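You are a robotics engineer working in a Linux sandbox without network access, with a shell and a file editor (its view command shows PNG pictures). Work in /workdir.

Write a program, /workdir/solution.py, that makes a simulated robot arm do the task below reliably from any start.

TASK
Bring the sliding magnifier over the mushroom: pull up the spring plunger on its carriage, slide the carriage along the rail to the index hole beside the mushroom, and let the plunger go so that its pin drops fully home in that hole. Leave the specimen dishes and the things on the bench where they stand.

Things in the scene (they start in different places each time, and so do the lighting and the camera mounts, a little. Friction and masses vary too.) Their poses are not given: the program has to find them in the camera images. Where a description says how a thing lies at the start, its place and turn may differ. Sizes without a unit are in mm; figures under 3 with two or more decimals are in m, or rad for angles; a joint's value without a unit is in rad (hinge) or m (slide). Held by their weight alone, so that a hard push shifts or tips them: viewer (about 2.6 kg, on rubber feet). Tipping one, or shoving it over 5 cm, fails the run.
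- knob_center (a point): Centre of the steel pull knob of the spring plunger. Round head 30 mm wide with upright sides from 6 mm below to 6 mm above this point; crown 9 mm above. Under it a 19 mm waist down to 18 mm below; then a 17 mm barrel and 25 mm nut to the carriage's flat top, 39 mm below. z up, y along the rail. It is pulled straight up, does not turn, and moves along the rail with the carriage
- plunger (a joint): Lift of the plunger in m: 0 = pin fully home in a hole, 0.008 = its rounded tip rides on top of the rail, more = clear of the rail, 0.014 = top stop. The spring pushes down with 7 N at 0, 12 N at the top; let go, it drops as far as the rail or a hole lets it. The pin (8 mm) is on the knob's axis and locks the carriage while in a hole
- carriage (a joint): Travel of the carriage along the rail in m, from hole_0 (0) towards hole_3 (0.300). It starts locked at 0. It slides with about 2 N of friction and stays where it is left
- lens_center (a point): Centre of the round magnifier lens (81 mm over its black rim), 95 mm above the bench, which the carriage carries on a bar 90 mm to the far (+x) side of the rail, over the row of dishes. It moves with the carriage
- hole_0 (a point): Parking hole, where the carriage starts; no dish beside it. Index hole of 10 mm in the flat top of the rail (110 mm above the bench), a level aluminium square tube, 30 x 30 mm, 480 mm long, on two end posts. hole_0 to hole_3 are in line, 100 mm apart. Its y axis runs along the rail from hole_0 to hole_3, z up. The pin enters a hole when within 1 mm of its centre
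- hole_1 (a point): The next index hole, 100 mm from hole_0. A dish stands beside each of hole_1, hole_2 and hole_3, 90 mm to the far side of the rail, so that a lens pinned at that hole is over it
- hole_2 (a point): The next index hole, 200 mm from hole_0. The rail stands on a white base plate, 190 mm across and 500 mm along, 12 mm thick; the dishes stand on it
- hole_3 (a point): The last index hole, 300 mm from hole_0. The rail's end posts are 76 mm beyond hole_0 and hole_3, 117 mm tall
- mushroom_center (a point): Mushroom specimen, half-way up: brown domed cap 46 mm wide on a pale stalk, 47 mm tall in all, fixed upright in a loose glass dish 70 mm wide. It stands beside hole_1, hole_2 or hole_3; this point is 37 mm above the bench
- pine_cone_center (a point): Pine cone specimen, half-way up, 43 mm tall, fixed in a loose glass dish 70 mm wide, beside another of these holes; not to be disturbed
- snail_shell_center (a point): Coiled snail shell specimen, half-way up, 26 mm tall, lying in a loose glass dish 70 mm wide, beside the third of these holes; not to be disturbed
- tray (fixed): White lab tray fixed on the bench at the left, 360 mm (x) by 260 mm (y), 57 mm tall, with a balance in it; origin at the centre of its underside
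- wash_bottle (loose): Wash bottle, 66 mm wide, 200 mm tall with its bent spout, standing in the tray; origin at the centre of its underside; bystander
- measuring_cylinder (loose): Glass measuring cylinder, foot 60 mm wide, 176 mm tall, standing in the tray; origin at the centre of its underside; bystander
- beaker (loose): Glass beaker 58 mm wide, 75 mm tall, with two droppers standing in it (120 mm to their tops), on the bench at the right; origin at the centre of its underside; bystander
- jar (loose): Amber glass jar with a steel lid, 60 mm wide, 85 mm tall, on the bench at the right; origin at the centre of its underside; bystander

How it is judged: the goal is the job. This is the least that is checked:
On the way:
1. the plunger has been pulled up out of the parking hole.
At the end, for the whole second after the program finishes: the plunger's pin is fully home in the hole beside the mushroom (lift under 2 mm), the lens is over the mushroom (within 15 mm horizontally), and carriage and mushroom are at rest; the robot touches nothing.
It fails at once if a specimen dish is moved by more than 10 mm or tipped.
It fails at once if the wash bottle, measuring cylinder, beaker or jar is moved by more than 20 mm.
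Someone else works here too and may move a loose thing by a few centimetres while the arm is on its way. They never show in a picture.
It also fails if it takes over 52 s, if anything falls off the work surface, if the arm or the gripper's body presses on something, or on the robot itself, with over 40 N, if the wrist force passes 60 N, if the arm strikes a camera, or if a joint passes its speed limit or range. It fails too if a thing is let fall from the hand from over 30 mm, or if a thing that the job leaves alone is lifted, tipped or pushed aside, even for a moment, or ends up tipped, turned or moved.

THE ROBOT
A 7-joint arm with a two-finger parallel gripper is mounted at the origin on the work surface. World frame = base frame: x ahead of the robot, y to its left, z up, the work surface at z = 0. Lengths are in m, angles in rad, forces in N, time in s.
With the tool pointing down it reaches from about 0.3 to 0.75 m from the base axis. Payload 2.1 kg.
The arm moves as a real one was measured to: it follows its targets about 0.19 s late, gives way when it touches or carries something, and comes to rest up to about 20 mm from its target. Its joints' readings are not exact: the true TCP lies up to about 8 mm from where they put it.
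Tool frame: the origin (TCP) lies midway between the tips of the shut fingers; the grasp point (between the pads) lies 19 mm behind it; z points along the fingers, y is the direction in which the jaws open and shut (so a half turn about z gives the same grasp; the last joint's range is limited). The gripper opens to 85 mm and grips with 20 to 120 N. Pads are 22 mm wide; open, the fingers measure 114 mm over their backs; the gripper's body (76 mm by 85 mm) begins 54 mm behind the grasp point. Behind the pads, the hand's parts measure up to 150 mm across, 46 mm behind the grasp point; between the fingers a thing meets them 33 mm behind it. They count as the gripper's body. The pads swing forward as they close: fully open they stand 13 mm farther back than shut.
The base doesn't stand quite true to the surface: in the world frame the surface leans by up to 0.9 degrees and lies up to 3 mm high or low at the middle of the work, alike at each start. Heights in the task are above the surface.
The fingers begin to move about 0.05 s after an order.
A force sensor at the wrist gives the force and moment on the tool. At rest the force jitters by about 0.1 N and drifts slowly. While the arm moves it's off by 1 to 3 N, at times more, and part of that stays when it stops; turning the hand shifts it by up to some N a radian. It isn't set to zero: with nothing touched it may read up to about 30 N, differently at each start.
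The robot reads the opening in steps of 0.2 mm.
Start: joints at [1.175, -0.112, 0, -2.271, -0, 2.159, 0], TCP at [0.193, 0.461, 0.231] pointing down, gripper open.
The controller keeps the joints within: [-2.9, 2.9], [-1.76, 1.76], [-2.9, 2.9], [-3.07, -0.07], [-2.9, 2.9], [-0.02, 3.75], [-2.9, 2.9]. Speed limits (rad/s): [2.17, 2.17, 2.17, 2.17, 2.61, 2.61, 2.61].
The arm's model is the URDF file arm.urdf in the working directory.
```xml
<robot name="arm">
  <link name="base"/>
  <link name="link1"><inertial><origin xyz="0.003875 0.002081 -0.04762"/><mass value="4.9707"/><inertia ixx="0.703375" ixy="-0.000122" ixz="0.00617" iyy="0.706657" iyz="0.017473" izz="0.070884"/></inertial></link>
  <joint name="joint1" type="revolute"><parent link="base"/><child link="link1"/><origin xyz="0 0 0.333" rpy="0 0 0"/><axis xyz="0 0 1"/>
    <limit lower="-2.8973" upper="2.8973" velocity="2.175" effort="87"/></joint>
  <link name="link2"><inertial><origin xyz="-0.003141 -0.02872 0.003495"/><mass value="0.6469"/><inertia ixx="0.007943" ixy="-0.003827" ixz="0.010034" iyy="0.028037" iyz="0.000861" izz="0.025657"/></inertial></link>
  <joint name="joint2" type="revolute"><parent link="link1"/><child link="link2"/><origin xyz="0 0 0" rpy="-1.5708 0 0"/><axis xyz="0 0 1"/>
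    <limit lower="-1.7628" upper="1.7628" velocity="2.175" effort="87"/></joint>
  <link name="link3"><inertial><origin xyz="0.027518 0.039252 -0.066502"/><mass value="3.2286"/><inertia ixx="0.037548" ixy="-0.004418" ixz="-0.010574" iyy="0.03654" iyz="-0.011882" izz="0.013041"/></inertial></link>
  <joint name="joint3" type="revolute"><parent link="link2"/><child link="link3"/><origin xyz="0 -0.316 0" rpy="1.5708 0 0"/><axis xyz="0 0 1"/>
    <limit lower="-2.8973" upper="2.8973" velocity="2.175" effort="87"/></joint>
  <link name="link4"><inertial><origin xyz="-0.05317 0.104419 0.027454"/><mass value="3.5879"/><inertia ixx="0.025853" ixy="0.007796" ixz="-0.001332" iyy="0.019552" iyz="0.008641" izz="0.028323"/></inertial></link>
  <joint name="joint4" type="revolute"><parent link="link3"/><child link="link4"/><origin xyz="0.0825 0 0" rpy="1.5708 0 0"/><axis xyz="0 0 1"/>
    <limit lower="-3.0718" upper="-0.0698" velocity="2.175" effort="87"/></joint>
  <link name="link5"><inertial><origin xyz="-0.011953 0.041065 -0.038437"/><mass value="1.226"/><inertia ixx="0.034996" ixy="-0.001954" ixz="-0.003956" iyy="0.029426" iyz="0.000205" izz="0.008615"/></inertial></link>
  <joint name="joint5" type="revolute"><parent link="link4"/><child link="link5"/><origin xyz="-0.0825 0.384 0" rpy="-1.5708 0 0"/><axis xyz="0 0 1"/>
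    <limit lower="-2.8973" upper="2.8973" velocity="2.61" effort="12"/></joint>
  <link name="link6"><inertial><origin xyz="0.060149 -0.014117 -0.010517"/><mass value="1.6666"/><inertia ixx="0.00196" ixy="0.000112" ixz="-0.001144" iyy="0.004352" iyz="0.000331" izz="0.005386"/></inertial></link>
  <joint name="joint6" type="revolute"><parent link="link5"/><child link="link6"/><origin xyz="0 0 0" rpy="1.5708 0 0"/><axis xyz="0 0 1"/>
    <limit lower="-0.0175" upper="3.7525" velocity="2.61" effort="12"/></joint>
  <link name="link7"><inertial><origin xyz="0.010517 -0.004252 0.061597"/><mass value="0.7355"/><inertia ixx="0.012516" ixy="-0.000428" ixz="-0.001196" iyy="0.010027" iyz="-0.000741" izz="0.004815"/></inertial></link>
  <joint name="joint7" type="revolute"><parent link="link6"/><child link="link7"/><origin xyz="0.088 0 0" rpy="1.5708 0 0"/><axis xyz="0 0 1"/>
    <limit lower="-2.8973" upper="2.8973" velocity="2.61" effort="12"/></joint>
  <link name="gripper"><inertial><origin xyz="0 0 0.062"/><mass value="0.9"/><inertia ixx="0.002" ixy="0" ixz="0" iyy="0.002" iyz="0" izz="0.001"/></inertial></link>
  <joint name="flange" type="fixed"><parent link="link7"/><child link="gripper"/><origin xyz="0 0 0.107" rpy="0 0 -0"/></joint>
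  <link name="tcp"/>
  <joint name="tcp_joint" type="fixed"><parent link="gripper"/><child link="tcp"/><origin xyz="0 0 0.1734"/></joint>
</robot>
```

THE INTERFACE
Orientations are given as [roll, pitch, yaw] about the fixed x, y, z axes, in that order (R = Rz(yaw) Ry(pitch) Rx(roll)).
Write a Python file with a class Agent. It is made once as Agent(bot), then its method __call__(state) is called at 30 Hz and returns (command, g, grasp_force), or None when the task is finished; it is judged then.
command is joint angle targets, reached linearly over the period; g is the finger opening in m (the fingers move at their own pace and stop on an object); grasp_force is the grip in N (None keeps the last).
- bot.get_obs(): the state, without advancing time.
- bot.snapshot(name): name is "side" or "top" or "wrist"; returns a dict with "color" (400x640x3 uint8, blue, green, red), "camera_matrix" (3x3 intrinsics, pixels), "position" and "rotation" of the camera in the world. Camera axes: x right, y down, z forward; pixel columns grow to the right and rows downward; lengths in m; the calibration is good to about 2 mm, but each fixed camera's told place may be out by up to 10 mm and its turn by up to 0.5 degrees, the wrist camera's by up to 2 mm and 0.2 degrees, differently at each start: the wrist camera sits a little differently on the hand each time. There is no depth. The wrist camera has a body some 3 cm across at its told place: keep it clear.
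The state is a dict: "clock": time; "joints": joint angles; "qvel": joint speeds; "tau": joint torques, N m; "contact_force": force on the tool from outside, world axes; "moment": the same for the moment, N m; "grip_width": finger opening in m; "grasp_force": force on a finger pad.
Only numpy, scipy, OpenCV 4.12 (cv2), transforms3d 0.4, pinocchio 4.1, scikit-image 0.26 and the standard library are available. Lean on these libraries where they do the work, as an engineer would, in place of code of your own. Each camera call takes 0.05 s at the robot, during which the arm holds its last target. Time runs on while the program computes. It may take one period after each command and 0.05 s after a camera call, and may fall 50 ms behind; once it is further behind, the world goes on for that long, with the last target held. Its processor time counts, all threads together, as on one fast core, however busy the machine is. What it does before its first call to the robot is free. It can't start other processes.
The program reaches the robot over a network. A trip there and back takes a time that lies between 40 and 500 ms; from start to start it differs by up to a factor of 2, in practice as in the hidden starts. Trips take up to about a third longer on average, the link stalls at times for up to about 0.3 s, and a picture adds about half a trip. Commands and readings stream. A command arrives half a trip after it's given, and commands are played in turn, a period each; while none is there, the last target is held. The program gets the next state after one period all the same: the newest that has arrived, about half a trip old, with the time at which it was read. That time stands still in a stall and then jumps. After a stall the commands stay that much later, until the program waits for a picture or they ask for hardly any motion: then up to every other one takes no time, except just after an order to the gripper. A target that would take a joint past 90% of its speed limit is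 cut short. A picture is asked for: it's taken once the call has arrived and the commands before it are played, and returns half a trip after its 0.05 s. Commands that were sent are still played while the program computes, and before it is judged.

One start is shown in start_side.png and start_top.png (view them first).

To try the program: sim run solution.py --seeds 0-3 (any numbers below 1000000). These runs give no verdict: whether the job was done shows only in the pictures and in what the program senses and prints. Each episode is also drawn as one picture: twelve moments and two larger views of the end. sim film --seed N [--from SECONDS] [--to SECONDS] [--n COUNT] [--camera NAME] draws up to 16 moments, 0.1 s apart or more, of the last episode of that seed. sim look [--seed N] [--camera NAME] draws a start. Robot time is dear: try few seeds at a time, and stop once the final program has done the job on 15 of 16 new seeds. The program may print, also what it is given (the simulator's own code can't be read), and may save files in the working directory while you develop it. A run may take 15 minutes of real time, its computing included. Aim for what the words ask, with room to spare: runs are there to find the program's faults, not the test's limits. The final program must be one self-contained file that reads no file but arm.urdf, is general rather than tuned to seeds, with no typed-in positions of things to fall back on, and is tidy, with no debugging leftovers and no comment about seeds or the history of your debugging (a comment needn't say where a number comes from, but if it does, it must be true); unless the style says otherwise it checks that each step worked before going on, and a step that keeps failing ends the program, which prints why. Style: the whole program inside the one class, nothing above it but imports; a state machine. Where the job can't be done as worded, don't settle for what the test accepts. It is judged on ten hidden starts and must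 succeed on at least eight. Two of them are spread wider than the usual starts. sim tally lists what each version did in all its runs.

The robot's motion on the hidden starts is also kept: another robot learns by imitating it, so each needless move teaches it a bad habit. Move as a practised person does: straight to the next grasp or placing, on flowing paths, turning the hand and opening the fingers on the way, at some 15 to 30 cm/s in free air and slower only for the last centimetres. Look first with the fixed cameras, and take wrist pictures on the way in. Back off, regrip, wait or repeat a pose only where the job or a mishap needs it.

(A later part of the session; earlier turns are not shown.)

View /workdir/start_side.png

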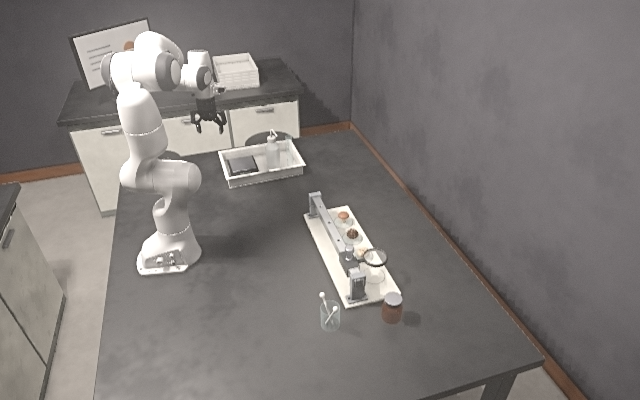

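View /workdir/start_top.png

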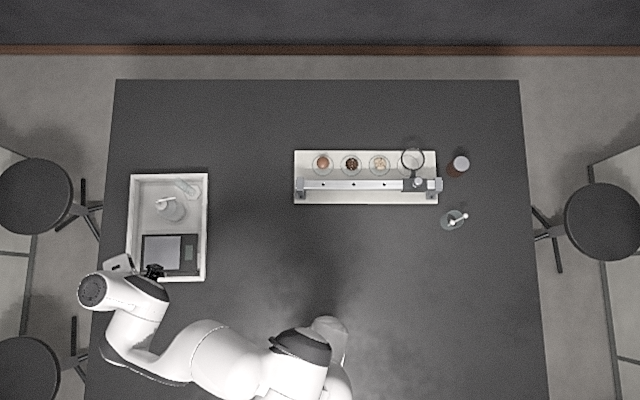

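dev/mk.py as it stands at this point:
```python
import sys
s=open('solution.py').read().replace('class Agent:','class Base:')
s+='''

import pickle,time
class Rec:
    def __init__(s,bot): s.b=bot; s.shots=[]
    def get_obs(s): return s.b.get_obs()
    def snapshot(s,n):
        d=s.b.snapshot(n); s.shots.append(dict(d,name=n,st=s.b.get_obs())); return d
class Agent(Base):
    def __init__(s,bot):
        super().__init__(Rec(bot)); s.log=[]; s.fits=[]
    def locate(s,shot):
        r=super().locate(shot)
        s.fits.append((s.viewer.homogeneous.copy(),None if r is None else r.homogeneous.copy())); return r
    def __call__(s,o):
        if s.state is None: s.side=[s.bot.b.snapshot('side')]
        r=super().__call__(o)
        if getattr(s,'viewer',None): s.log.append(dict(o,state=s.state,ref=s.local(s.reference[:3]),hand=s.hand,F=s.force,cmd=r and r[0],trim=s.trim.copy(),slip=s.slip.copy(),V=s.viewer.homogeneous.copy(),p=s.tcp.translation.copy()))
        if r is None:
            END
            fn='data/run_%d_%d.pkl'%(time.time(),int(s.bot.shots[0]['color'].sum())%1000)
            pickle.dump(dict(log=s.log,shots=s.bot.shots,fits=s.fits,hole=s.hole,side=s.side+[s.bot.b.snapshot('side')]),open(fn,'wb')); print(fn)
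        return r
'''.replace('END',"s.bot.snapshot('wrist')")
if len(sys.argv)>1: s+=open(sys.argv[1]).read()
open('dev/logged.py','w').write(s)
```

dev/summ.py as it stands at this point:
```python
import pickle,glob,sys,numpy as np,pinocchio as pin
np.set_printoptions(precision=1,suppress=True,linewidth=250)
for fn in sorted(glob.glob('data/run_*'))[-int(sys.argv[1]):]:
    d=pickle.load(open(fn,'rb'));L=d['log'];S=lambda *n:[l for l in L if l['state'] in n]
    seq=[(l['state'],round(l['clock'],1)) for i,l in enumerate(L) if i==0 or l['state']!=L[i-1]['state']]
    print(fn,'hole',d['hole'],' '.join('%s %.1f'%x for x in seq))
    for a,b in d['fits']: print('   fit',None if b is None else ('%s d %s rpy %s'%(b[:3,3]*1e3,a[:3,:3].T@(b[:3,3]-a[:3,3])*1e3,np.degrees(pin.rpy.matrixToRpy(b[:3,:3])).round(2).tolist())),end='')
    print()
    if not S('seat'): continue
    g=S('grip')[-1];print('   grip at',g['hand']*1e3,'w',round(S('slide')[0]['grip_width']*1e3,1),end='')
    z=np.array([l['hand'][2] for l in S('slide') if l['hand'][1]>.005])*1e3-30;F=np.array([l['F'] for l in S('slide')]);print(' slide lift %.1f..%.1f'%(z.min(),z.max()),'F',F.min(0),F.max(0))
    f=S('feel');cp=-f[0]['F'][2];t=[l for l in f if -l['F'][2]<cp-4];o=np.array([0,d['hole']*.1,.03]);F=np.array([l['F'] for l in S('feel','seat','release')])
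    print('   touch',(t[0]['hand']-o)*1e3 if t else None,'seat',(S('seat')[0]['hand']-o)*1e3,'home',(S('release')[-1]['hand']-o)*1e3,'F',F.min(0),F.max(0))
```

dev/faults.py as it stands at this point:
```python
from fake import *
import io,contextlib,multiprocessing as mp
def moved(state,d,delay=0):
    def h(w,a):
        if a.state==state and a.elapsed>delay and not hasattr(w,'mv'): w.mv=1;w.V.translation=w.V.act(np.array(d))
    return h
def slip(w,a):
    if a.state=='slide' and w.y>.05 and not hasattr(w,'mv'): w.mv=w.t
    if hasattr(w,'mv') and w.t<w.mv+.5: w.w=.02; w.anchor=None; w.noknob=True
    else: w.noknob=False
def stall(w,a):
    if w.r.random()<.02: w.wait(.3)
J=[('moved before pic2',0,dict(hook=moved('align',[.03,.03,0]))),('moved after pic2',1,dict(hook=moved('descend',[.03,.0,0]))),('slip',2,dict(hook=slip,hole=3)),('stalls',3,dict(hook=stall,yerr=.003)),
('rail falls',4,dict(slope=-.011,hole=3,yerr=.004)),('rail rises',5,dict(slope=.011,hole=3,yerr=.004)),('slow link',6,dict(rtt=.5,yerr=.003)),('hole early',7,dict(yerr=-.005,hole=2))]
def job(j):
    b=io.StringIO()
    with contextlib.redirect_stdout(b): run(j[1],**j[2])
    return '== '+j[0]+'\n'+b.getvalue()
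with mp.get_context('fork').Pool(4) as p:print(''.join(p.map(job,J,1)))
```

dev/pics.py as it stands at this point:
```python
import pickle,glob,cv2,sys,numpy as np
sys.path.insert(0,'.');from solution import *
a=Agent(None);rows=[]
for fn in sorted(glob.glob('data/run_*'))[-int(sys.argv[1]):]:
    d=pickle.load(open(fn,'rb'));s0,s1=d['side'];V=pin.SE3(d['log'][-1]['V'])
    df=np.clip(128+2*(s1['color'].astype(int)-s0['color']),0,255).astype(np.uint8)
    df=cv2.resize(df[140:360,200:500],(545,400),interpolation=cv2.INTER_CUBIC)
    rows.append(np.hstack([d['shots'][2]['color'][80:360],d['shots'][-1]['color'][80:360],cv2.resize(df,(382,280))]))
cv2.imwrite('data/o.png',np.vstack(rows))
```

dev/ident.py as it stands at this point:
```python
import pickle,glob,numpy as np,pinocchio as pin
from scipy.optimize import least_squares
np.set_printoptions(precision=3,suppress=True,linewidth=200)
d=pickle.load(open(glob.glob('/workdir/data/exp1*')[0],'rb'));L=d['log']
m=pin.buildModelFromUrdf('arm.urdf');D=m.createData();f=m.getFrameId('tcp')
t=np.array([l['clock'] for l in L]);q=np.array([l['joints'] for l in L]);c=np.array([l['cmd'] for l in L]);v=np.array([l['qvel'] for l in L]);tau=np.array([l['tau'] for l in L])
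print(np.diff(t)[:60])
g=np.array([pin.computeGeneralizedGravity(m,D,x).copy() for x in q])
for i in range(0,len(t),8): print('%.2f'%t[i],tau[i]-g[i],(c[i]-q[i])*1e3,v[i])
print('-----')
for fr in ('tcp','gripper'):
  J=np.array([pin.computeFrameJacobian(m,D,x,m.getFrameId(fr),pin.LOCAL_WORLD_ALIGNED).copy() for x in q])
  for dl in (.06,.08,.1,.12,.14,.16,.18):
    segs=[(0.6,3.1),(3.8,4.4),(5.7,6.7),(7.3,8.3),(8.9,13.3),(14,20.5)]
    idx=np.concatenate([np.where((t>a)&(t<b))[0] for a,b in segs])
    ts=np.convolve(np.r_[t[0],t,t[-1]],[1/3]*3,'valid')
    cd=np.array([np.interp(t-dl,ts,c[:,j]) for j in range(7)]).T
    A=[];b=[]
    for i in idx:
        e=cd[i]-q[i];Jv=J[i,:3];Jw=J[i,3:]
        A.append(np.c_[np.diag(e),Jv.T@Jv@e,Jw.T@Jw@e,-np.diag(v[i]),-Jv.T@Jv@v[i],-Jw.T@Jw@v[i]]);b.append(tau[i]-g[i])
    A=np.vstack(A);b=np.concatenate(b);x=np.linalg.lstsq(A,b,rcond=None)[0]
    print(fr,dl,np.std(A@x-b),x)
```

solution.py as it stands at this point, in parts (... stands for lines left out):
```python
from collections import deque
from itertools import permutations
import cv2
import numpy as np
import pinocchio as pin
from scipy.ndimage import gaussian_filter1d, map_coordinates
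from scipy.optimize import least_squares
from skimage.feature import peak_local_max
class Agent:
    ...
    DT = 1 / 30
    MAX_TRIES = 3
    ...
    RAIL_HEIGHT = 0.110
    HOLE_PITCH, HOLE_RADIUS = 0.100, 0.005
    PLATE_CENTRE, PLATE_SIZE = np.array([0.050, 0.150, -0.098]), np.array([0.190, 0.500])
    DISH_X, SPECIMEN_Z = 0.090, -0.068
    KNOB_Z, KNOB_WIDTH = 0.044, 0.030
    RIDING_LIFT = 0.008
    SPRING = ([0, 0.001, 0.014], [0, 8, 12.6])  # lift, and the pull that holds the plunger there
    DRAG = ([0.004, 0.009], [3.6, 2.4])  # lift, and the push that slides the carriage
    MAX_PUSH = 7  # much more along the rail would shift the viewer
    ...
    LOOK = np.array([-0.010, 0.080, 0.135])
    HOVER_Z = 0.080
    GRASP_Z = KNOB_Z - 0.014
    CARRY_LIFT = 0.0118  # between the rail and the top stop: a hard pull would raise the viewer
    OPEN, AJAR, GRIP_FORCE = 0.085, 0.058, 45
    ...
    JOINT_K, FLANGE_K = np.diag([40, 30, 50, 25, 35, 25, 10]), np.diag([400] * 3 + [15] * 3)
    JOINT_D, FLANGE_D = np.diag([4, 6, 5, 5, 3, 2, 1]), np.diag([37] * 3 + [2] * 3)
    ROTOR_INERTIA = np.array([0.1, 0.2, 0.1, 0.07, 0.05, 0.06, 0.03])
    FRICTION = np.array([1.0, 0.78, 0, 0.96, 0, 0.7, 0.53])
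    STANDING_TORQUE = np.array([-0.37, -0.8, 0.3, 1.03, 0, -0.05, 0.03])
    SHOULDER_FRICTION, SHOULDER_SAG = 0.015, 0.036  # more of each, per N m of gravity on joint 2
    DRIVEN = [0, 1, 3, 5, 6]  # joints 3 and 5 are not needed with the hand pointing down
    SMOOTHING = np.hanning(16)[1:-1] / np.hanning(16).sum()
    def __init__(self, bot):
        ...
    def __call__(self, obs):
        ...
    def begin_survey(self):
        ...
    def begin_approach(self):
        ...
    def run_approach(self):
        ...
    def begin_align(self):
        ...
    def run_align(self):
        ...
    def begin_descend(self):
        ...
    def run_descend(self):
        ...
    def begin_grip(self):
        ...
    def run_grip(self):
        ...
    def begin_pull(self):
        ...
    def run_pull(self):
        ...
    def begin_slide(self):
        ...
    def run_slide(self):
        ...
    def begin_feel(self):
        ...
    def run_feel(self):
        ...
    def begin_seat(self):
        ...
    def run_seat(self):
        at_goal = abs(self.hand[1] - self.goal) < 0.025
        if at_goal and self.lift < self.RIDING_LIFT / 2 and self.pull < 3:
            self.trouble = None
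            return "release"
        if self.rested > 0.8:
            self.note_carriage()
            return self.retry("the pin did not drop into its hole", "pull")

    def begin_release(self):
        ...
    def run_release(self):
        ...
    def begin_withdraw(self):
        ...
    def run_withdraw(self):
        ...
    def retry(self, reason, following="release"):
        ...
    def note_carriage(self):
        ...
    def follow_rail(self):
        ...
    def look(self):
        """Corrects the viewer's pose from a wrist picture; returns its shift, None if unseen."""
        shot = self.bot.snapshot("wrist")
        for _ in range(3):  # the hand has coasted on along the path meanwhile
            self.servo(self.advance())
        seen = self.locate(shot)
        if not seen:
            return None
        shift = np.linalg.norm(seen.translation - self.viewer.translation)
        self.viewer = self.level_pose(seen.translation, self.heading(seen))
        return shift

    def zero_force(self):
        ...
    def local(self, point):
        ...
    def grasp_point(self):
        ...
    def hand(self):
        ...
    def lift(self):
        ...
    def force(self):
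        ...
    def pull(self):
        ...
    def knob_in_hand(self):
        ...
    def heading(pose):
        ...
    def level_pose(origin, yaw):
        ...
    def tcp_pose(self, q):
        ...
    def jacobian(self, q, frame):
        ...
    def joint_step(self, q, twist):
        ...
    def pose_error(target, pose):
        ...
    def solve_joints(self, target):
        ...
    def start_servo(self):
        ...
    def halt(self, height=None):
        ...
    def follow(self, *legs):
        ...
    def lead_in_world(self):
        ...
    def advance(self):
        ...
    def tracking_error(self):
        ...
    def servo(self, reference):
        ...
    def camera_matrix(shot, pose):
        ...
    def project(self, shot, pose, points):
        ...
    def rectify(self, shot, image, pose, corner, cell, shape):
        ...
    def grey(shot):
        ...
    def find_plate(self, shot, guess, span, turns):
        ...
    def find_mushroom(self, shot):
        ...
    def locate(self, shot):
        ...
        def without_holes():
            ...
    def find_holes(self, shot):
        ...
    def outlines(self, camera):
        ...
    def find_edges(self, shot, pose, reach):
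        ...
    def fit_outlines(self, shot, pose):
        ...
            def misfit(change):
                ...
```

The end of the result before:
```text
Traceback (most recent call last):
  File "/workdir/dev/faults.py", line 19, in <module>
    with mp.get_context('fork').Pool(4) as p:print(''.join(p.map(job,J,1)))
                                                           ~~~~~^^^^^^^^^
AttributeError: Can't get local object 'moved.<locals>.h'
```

```bash
cd /workdir; sed -i 's/^def job(j):/def job(i):\n    j=J[i]/; s/p.map(job,J,1)/p.map(job,range(len(J)),1)/' dev/faults.py; OMP_NUM_THREADS=1 python dev/faults.py | grep -v "stands beside" | sed 's/{.*}//'
```

```text
== moved before pic2
Try 1 failed in state align: the knob is not where it was seen before.
The pin is home in hole_1 and the hand is clear.
0  t 11.0 hole 1 y 100.9 lift -0.6 slide lift 11.4..13.7 F [ -6.8 -11.4 -11.9] [ 2.   3.6 16.1]
== moved after pic2
Try 1 failed in state grip: the fingers did not close on the knob.
The pin is home in hole_3 and the hand is clear.
1  t 15.2 hole 3 y 301.1 lift -0.6 slide lift 11.1..12.9 F [ -4.2  -6.4 -11.6] [2.8 0.8 9.1]
== slip
Try 1 failed in state slide: the knob slipped out of the fingers.
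The pin is home in hole_3 and the hand is clear.
2  t 12.9 hole 3 y 301.0 lift -0.4 slide lift 8.0..13.2 F [ -4.9  -7.1 -11.7] [2.8 1.2 0.6]
== stalls
The pin is home in hole_3 and the hand is clear.
3  t 11.5 hole 3 y 304.1 lift -0.5 slide lift 10.7..12.9 F [ -7.3  -9.  -11.6] [ 1.6 11.5 26.6]
== rail falls
Try 1 failed in state seat: the pin did not drop into its hole.
The pin is home in hole_3 and the hand is clear.
4  t 12.5 hole 3 y 307.1 lift -0.7 slide lift 8.0..14.0 F [ -7.4  -8.4 -15. ] [ 2.1  1.9 16.9]
== rail rises
The pin is home in hole_3 and the hand is clear.
5  t 10.8 hole 3 y 306.9 lift -0.8 slide lift 9.6..13.0 F [ -7.6  -7.7 -11.7] [ 3.5  2.  16.2]
== slow link
The pin is home in hole_2 and the hand is clear.
6  t 14.5 hole 2 y 204.0 lift -0.6 slide lift 11.4..13.5 F [ -6.8  -7.4 -11.8] [ 4.   1.6 15.2]
== hole early
The pin is home in hole_2 and the hand is clear.
7  t 12.6 hole 2 y 194.2 lift -0.5 slide lift 11.0..13.0 F [ -8.5 -14.6 -11.6] [ 2.4 12.4 19.5]
```

```bash
cd /workdir; python - <<'E'
s=open('solution.py').read()
a="""        at_goal = abs(self.hand[1] - self.goal) < 0.025
        if at_goal and self.lift < self.RIDING_LIFT / 2 and self.pull < 3:
"""
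assert a in s
s=s.replace(a,"""        sunk = self.lift < self.RIDING_LIFT / 2 and abs(self.hand[1] - self.goal) < 0.025
        if sunk and (self.pull < 3 or self.rested > 0.5):
""")
open('solution.py','w').write(s)
E
cat > dev/shift.py <<'E'
import pickle,glob,cv2,sys,numpy as np
sys.path.insert(0,'.');from solution import *
np.set_printoptions(precision=1,suppress=True)
a=Agent(None)
for fn in sorted(glob.glob('data/run_*'))[-int(sys.argv[1]):]:
    d=pickle.load(open(fn,'rb'));s0,s1=d['side'];V=pin.SE3(d['fits'][-1][1])
    C=np.array([[-.045,-.1,-.098],[.145,-.1,-.098],[.145,.4,-.098],[0,-.076,.007]])
    u=a.project(s0,V,C).astype(np.float32);g=[np.log(a.grey(s)+10) for s in (s0,s1)]
    g=[np.clip(128+150*(x-cv2.GaussianBlur(x,(0,0),2.5)),0,255).astype(np.uint8) for x in g]
    w,ok,e=cv2.calcOpticalFlowPyrLK(g[0],g[1],u,None,winSize=(17,17),maxLevel=1)
    print(fn,'corner shifts, mm',np.linalg.norm(w-u,axis=1)*np.linalg.norm(V.translation-s0['position'])/.431)
E
python dev/shift.py 6; python dev/mk.py; sim run dev/logged.py --seeds 6,7,10-13 | grep -v drawn; python dev/summ.py 6; python dev/shift.py 6; python dev/pics.py 6
```

View /workdir/data/o.png

```text
data/run_1799216834_775.pkl corner shifts, mm [0.1 0.1 0.5 0.7]
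data/run_1799216837_264.pkl corner shifts, mm [0.2 0.4 0.3 0.7]
data/run_1799216838_521.pkl corner shifts, mm [0.1 0.1 0.5 2.1]
data/run_1799216846_188.pkl corner shifts, mm [5.3 4.1 7.  7.2]
data/run_1799216874_600.pkl corner shifts, mm [0.1 0.1 0.4 2.9]
data/run_1799216876_255.pkl corner shifts, mm [0.  0.1 1.1 0.8]
seed 6: ran (10.54 s)
  peaks (forces smoothed over 0.04 s; joint_speed as a share of its limit): {'wrist_N': 12.37, 'joint_speed': 0.32}
  printed:
    The mushroom stands beside hole_2.
    The pin is home in hole_2 and the hand is clear.
    data/run_1799217064_775.pkl
seed 7: ran (11.05 s)
  peaks (forces smoothed over 0.04 s; joint_speed as a share of its limit): {'wrist_N': 12.35, 'joint_speed': 0.3}
  printed:
    The mushroom stands beside hole_3.
    The pin is home in hole_3 and the hand is clear.
    data/run_1799217067_188.pkl
seed 10: ran (12.77 s)
  peaks (forces smoothed over 0.04 s; joint_speed as a share of its limit): {'wrist_N': 12.35, 'joint_speed': 0.33}
  printed:
    The mushroom stands beside hole_2.
    The pin is home in hole_2 and the hand is clear.
    data/run_1799217071_962.pkl
seed 11: ran (12.32 s)
  peaks (forces smoothed over 0.04 s; joint_speed as a share of its limit): {'wrist_N': 12.59, 'joint_speed': 0.38}
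  printed:
    The mushroom stands beside hole_3.
    The pin is home in hole_3 and the hand is clear.
    data/run_1799217074_182.pkl
seed 12: ran (10.01 s)
  peaks (forces smoothed over 0.04 s; joint_speed as a share of its limit): {'wrist_N': 12.34, 'joint_speed': 0.34}
  printed:
    The mushroom stands beside hole_1.
    The pin is home in hole_1 and the hand is clear.
    data/run_1799217104_153.pkl
seed 13: ran (10.52 s)
  peaks (forces smoothed over 0.04 s; joint_speed as a share of its limit): {'wrist_N': 12.38, 'joint_speed': 0.29}
  printed:
    The mushroom stands beside hole_1.
    The pin is home in hole_1 and the hand is clear.
    data/run_1799217108_843.pkl
6 run
data/run_1799217064_775.pkl hole 2 approach 0.0 align 2.7 descend 3.7 grip 4.5 pull 4.9 slide 5.4 feel 7.0 seat 7.5 release 7.9 withdraw 8.1
   fit [ 615.9 -105.4  116.8] d [ 5.4 -5.2  6.8] rpy [-0.35, -0.43, -3.42]   fit [ 613.7 -105.7  114.4] d [-2.3 -0.4 -2.4] rpy [-0.52, -0.54, -3.44]
   grip at [ 0.2  0.4 30. ] w 27.9 slide lift 11.3..13.1 F [ -1.5  -3.8 -12. ] [  1.7  -0.  -10.3]
   touch None seat [0.1 2.1 5.9] home [0.  3.9 1.6] F [ -2.8  -3.5 -10.8] [ 1.  -0.4  6.5]
data/run_1799217067_188.pkl hole 3 approach 0.0 align 2.5 descend 3.4 grip 4.3 pull 4.7 slide 5.2 feel 7.4 seat 8.0 release 8.4 withdraw 8.6
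   fit [555.  -75.7 114.5] d [ 11.4 -10.7   4.5] rpy [-0.09, -0.83, -3.66]   fit [552.3 -76.7 113.1] d [-2.6 -1.1 -1.4] rpy [-0.27, -0.6, -3.6]
   grip at [ 0.2  0.7 30.3] w 27.9 slide lift 11.3..13.1 F [ -2.3  -3.9 -12.1] [ 0.6  0.  -9.9]
   touch [0.1 0.4 9.3] seat [0.1 2.8 6.7] home [-0.   4.6  2.5] F [ -2.8  -3.9 -11.1] [ 0.4 -0.7  4.1]
data/run_1799217071_962.pkl hole 2 approach 0.0 align 3.0 descend 3.9 grip 5.1 pull 5.7 slide 6.5 feel 8.0 seat 8.9 release 9.5 withdraw 10.0
   fit [ 537.  -235.4  112.6] d [ 16.7 -12.8   2.6] rpy [-0.28, -0.3, -13.24]   fit [ 535.1 -235.4  110.4] d [-1.9 -0.4 -2.1] rpy [-0.51, -0.3, -13.14]
   grip at [ 0.5  0.6 30.1] w 27.9 slide lift 11.2..12.8 F [ -1.2  -4.6 -12.2] [  1.    0.1 -10.2]
   touch None seat [-0.   2.1  5.7] home [-0.1  3.9  1.5] F [ -3.3  -5.5 -12.3] [ 1.1 -0.6  7.3]
data/run_1799217074_182.pkl hole 3 approach 0.0 align 2.7 descend 3.5 grip 4.7 pull 5.2 slide 5.9 feel 8.2 seat 8.9 release 9.4 withdraw 9.7
   fit [ 389.8 -215.3  114.2] d [23.2  0.4  4.2] rpy [0.34, -0.66, -34.52]   fit [ 388.6 -214.5  110.4] d [-1.5 -0.  -3.9] rpy [0.14, -0.23, -34.08]
   grip at [ 0.2  0.6 30.9] w 27.9 slide lift 12.0..13.1 F [ -0.8  -4.  -12.5] [  1.3  -1.4 -10.3]
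   touch [0.1 0.9 9.3] seat [0.  2.5 7.4] home [-0.1  4.6  2.7] F [ -2.2  -5.2 -11.3] [ 0.7 -0.8  4. ]
data/run_1799217104_153.pkl hole 1 approach 0.0 align 2.5 descend 3.3 grip 4.4 pull 4.8 slide 5.3 feel 6.2 seat 6.8 release 7.2 withdraw 7.5
   fit [ 441.4 -131.2  114.1] d [  7.3 -11.9   4.1] rpy [-0.07, -0.62, -15.01]   fit [ 439.5 -131.3  112.2] d [-1.8 -0.6 -1.9] rpy [-0.28, -0.49, -14.89]
   grip at [-0.1  0.6 30.5] w 27.9 slide lift 11.6..12.6 F [ -0.9  -4.1 -11.9] [ 0.7 -0.1 -9.9]
   touch None seat [0.1 1.4 5.5] home [-0.   3.6  0.9] F [ -4.2  -4.3 -11.8] [ 0.7 -0.2  9.8]
data/run_1799217108_843.pkl hole 1 approach 0.0 align 2.7 descend 3.5 grip 4.5 pull 4.9 slide 5.4 feel 6.3 seat 7.0 release 7.5 withdraw 7.8
   fit [590.1 -74.8 114.7] d [  3.4 -19.2   4.7] rpy [0.13, -0.62, -16.28]   fit [588.3 -74.9 113.2] d [-1.6 -0.6 -1.5] rpy [-0.12, -0.61, -16.16]
   grip at [-0.2  0.7 30.3] w 27.9 slide lift 12.2..12.6 F [ -0.5  -3.4 -11.8] [ 0.8 -0.  -9.7]
   touch None seat [0.1 1.4 4.6] home [0.  2.1 1.1] F [ -2.8  -4.9 -11.5] [ 1.4 -0.5  7.5]
data/run_1799217064_775.pkl corner shifts, mm [0.1 0.1 0.7 0.6]
data/run_1799217067_188.pkl corner shifts, mm [0.2 0.1 9.  2. ]
data/run_1799217071_962.pkl corner shifts, mm [0.9 0.2 0.3 0.6]
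data/run_1799217074_182.pkl corner shifts, mm [0.  0.  0.2 0.7]
data/run_1799217104_153.pkl corner shifts, mm [0.2 0.  0.1 2.2]
data/run_1799217108_843.pkl corner shifts, mm [0.1 0.1 0.1 0.5]
```

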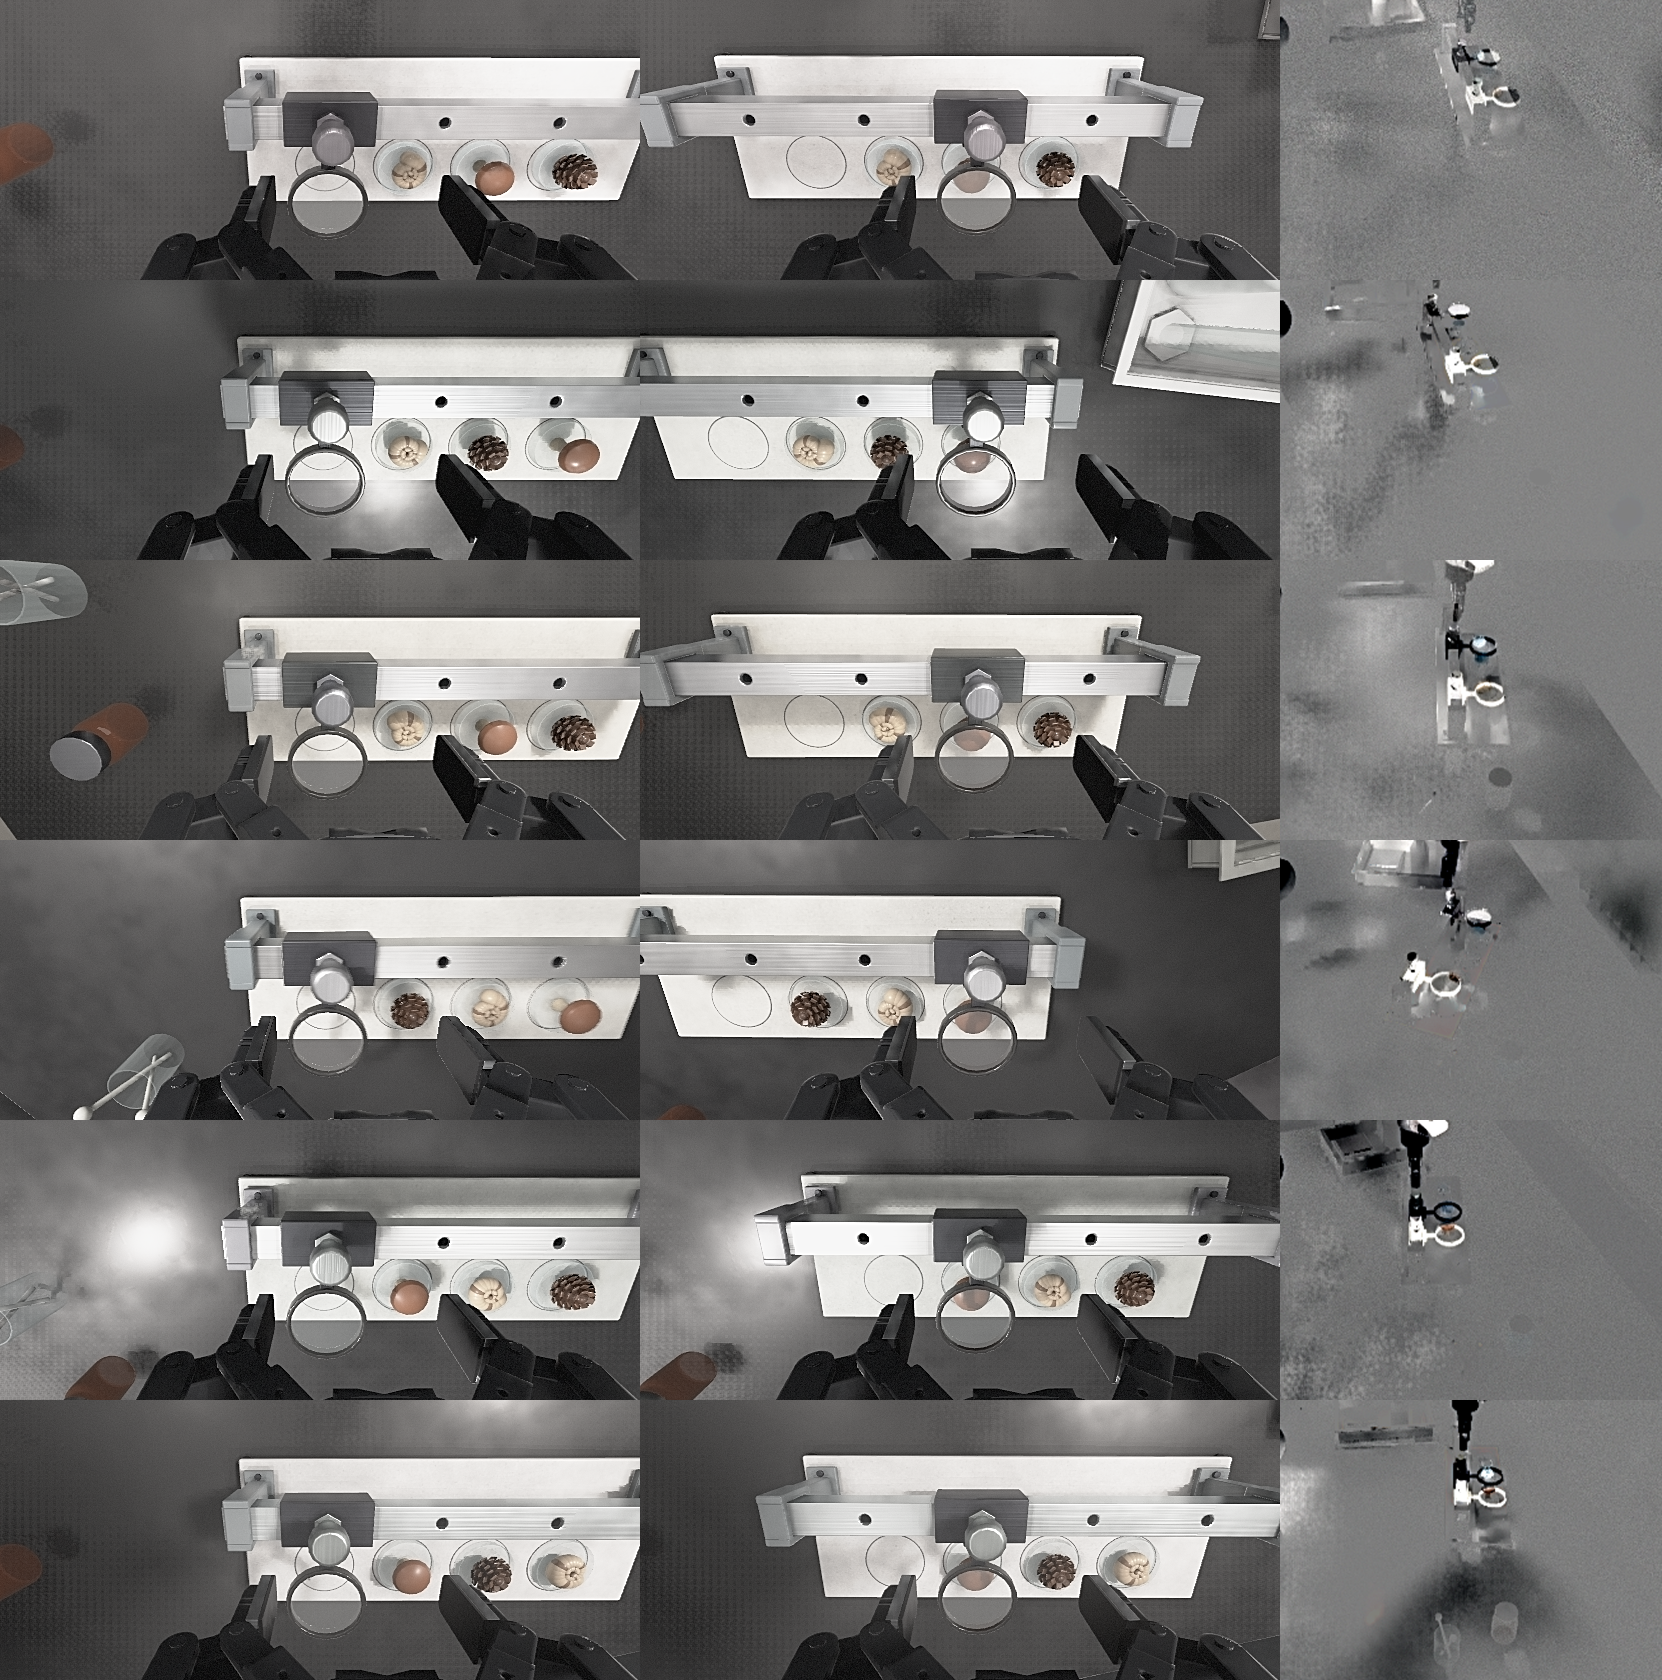

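```bash
cd /workdir; python - <<'E'
import pickle,glob,cv2,numpy as np,pinocchio as pin
m=pin.buildModelFromUrdf('arm.urdf');D=m.createData();f=m.getFrameId('tcp')
out=[]
for fn in sorted(glob.glob('data/run_*'))[-5:-1]:
    L=pickle.load(open(fn,'rb'))['log'][:-1];im=np.full((300,1500,3),255,np.uint8)
    t=np.array([l['clock'] for l in L]);v=np.array([np.linalg.norm(pin.computeFrameJacobian(m,D,l['joints'],f,pin.LOCAL_WORLD_ALIGNED)[:3]@l['qvel']) for l in L])
    for y in (0,.1,.2,.3): cv2.line(im,(0,int(290-y*750)),(1500,int(290-y*750)),(220,220,220))
    cv2.polylines(im,[np.int32(np.c_[t*130,290-v*750])],0,(0,0,0),2)
    for j,c in ((0,(255,0,0)),(1,(0,160,0)),(3,(0,0,255)),(5,(200,0,200))):
        e=np.array([l['cmd'][j]-l['joints'][j] for l in L]);cv2.polylines(im,[np.int32(np.c_[t*130,130-e*500])],0,c,1)
    for i,l in enumerate(L):
        if i==0 or l['state']!=L[i-1]['state']: cv2.putText(im,l['state'],(int(t[i]*130),14+14*(i%2)),0,.45,(0,0,0));cv2.line(im,(int(t[i]*130),0),(int(t[i]*130),300),(200,200,200))
    out.append(im)
cv2.imwrite('data/o.png',np.vstack(out))
E
```

View /workdir/data/o.png

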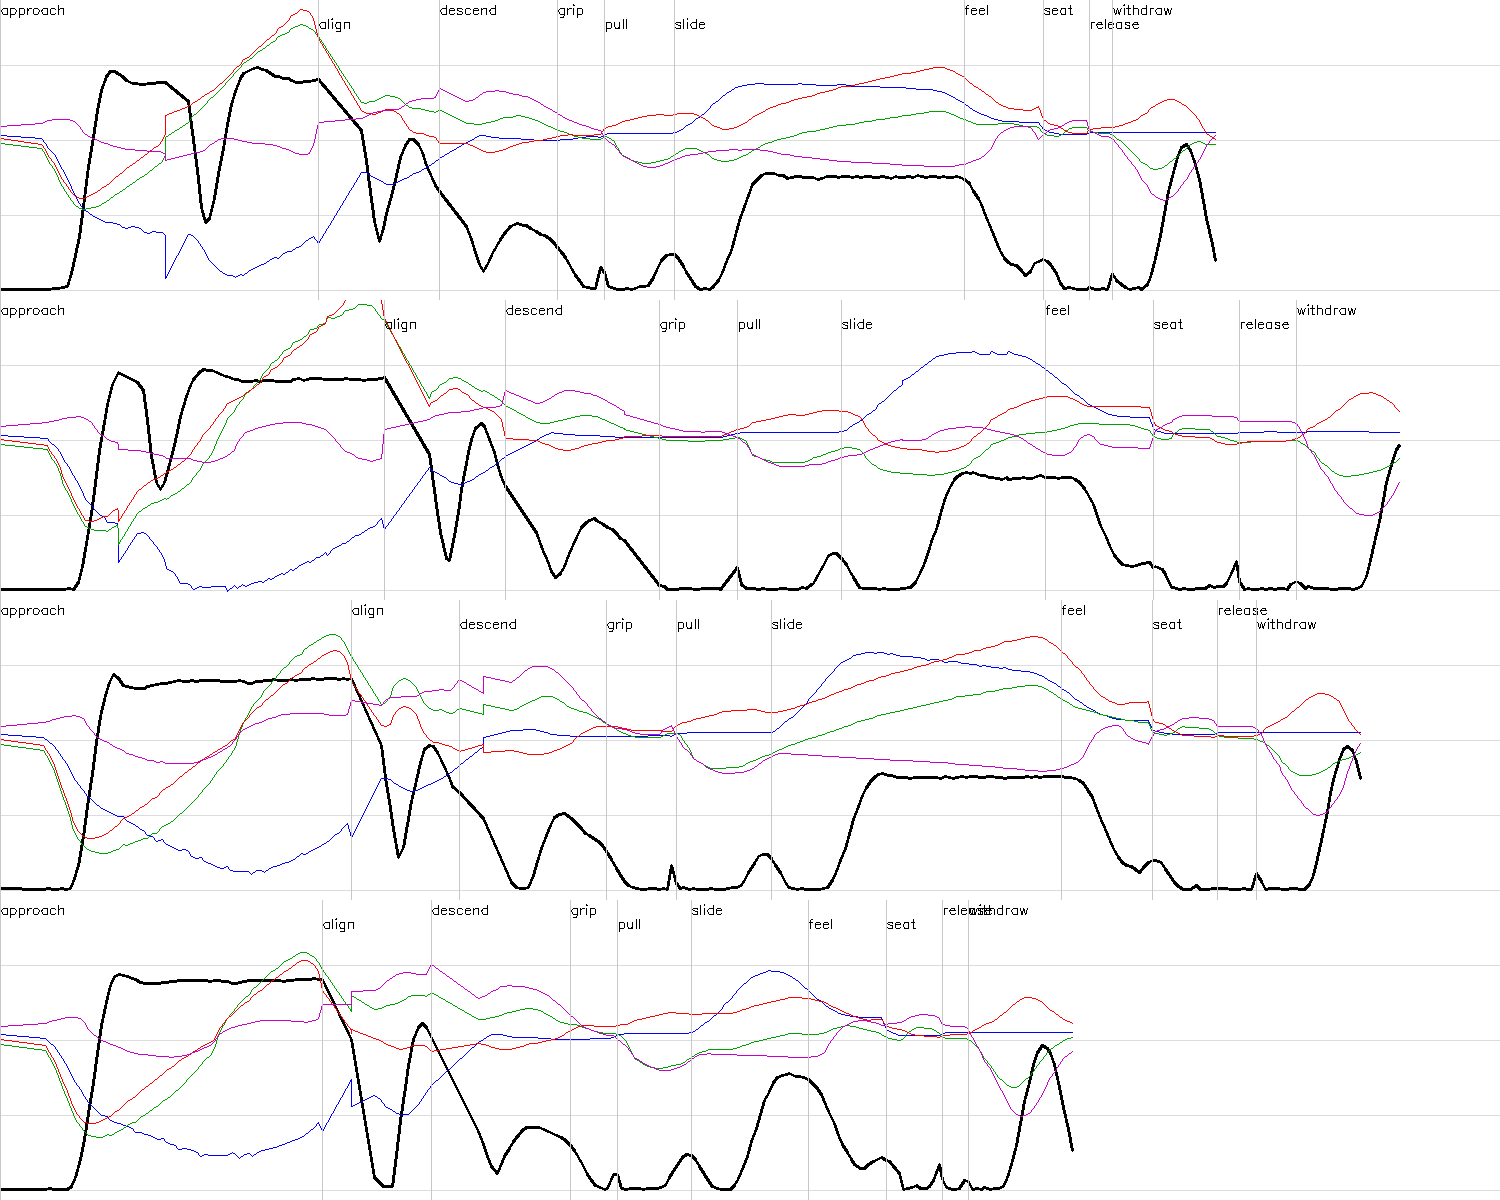

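```bash
cd /workdir; python - <<'E'
s=open('solution.py').read()
def rep(a,b):
    global s
    assert s.count(a)==1,a
    s=s.replace(a,b)
rep("sunk = self.lift < self.RIDING_LIFT / 2 and","sunk = self.lift < self.RIDING_LIFT - 0.003 and")
rep("for _ in range(3):  # the hand has coasted","for _ in range(2):  # the hand has coasted")
open('solution.py','w').write(s)
E
for s in $(seq 200 279); do sim look --seed $s --camera top; done | sed 's/picture: //' > data/looks.txt
cat > dev/ttop.py <<'E'
import sys,pickle,glob,numpy as np,cv2;sys.path.insert(0,'.')
from solution import *
a=Agent(None);d=pickle.load(open(glob.glob('data/exp1*')[0],'rb'));mid=a.level_pose([.45,-.15,.11],0);T=[];M=[]
for fn in open('data/looks.txt').read().split():
    s=dict(d['top']);s['color']=cv2.imread(fn);a.viewer=a.find_plate(s,mid,.35,np.arange(-80,81,2.5));h=a.find_mushroom(s)
    C=np.array([np.median(a.rectify(s,s['color'],a.viewer,[.078,k*.1-.012,-.068],.002,(13,13)),axis=(0,1)) for k in(1,2,3)])
    rg=np.sort(C[:,2]-C[:,1]);g=np.sort(C[:,1]);M.append([h or 0,rg[2]-rg[1],g[1]-g[0],g[2]-g[1],*a.viewer.translation[:2],np.degrees(a.heading(a.viewer))])
    im=a.rectify(s,s['color'],a.viewer,[-.07,-.13,-.068],.002,(120,280))
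    if h: cv2.circle(im,(int((h*.1+.13)/.002),80),19,(0,255,0),1)
    T.append(im)
M=np.array(M);np.set_printoptions(precision=2,suppress=True);print('none',(M[:,0]==0).sum(),'min',M.min(0),'max',M.max(0))
T+=[T[0]*0]*(-len(T)%6);cv2.imwrite('data/o.png',np.vstack([np.hstack(T[i:i+6]) for i in range(0,len(T),6)]))
E
python dev/ttop.py
```

View /workdir/data/o.png

```text
none 0 min [  1.    11.    22.    24.     0.36  -0.34 -37.5 ] max [ 3.   25.   77.   69.    0.64 -0.02 27.5 ]
```

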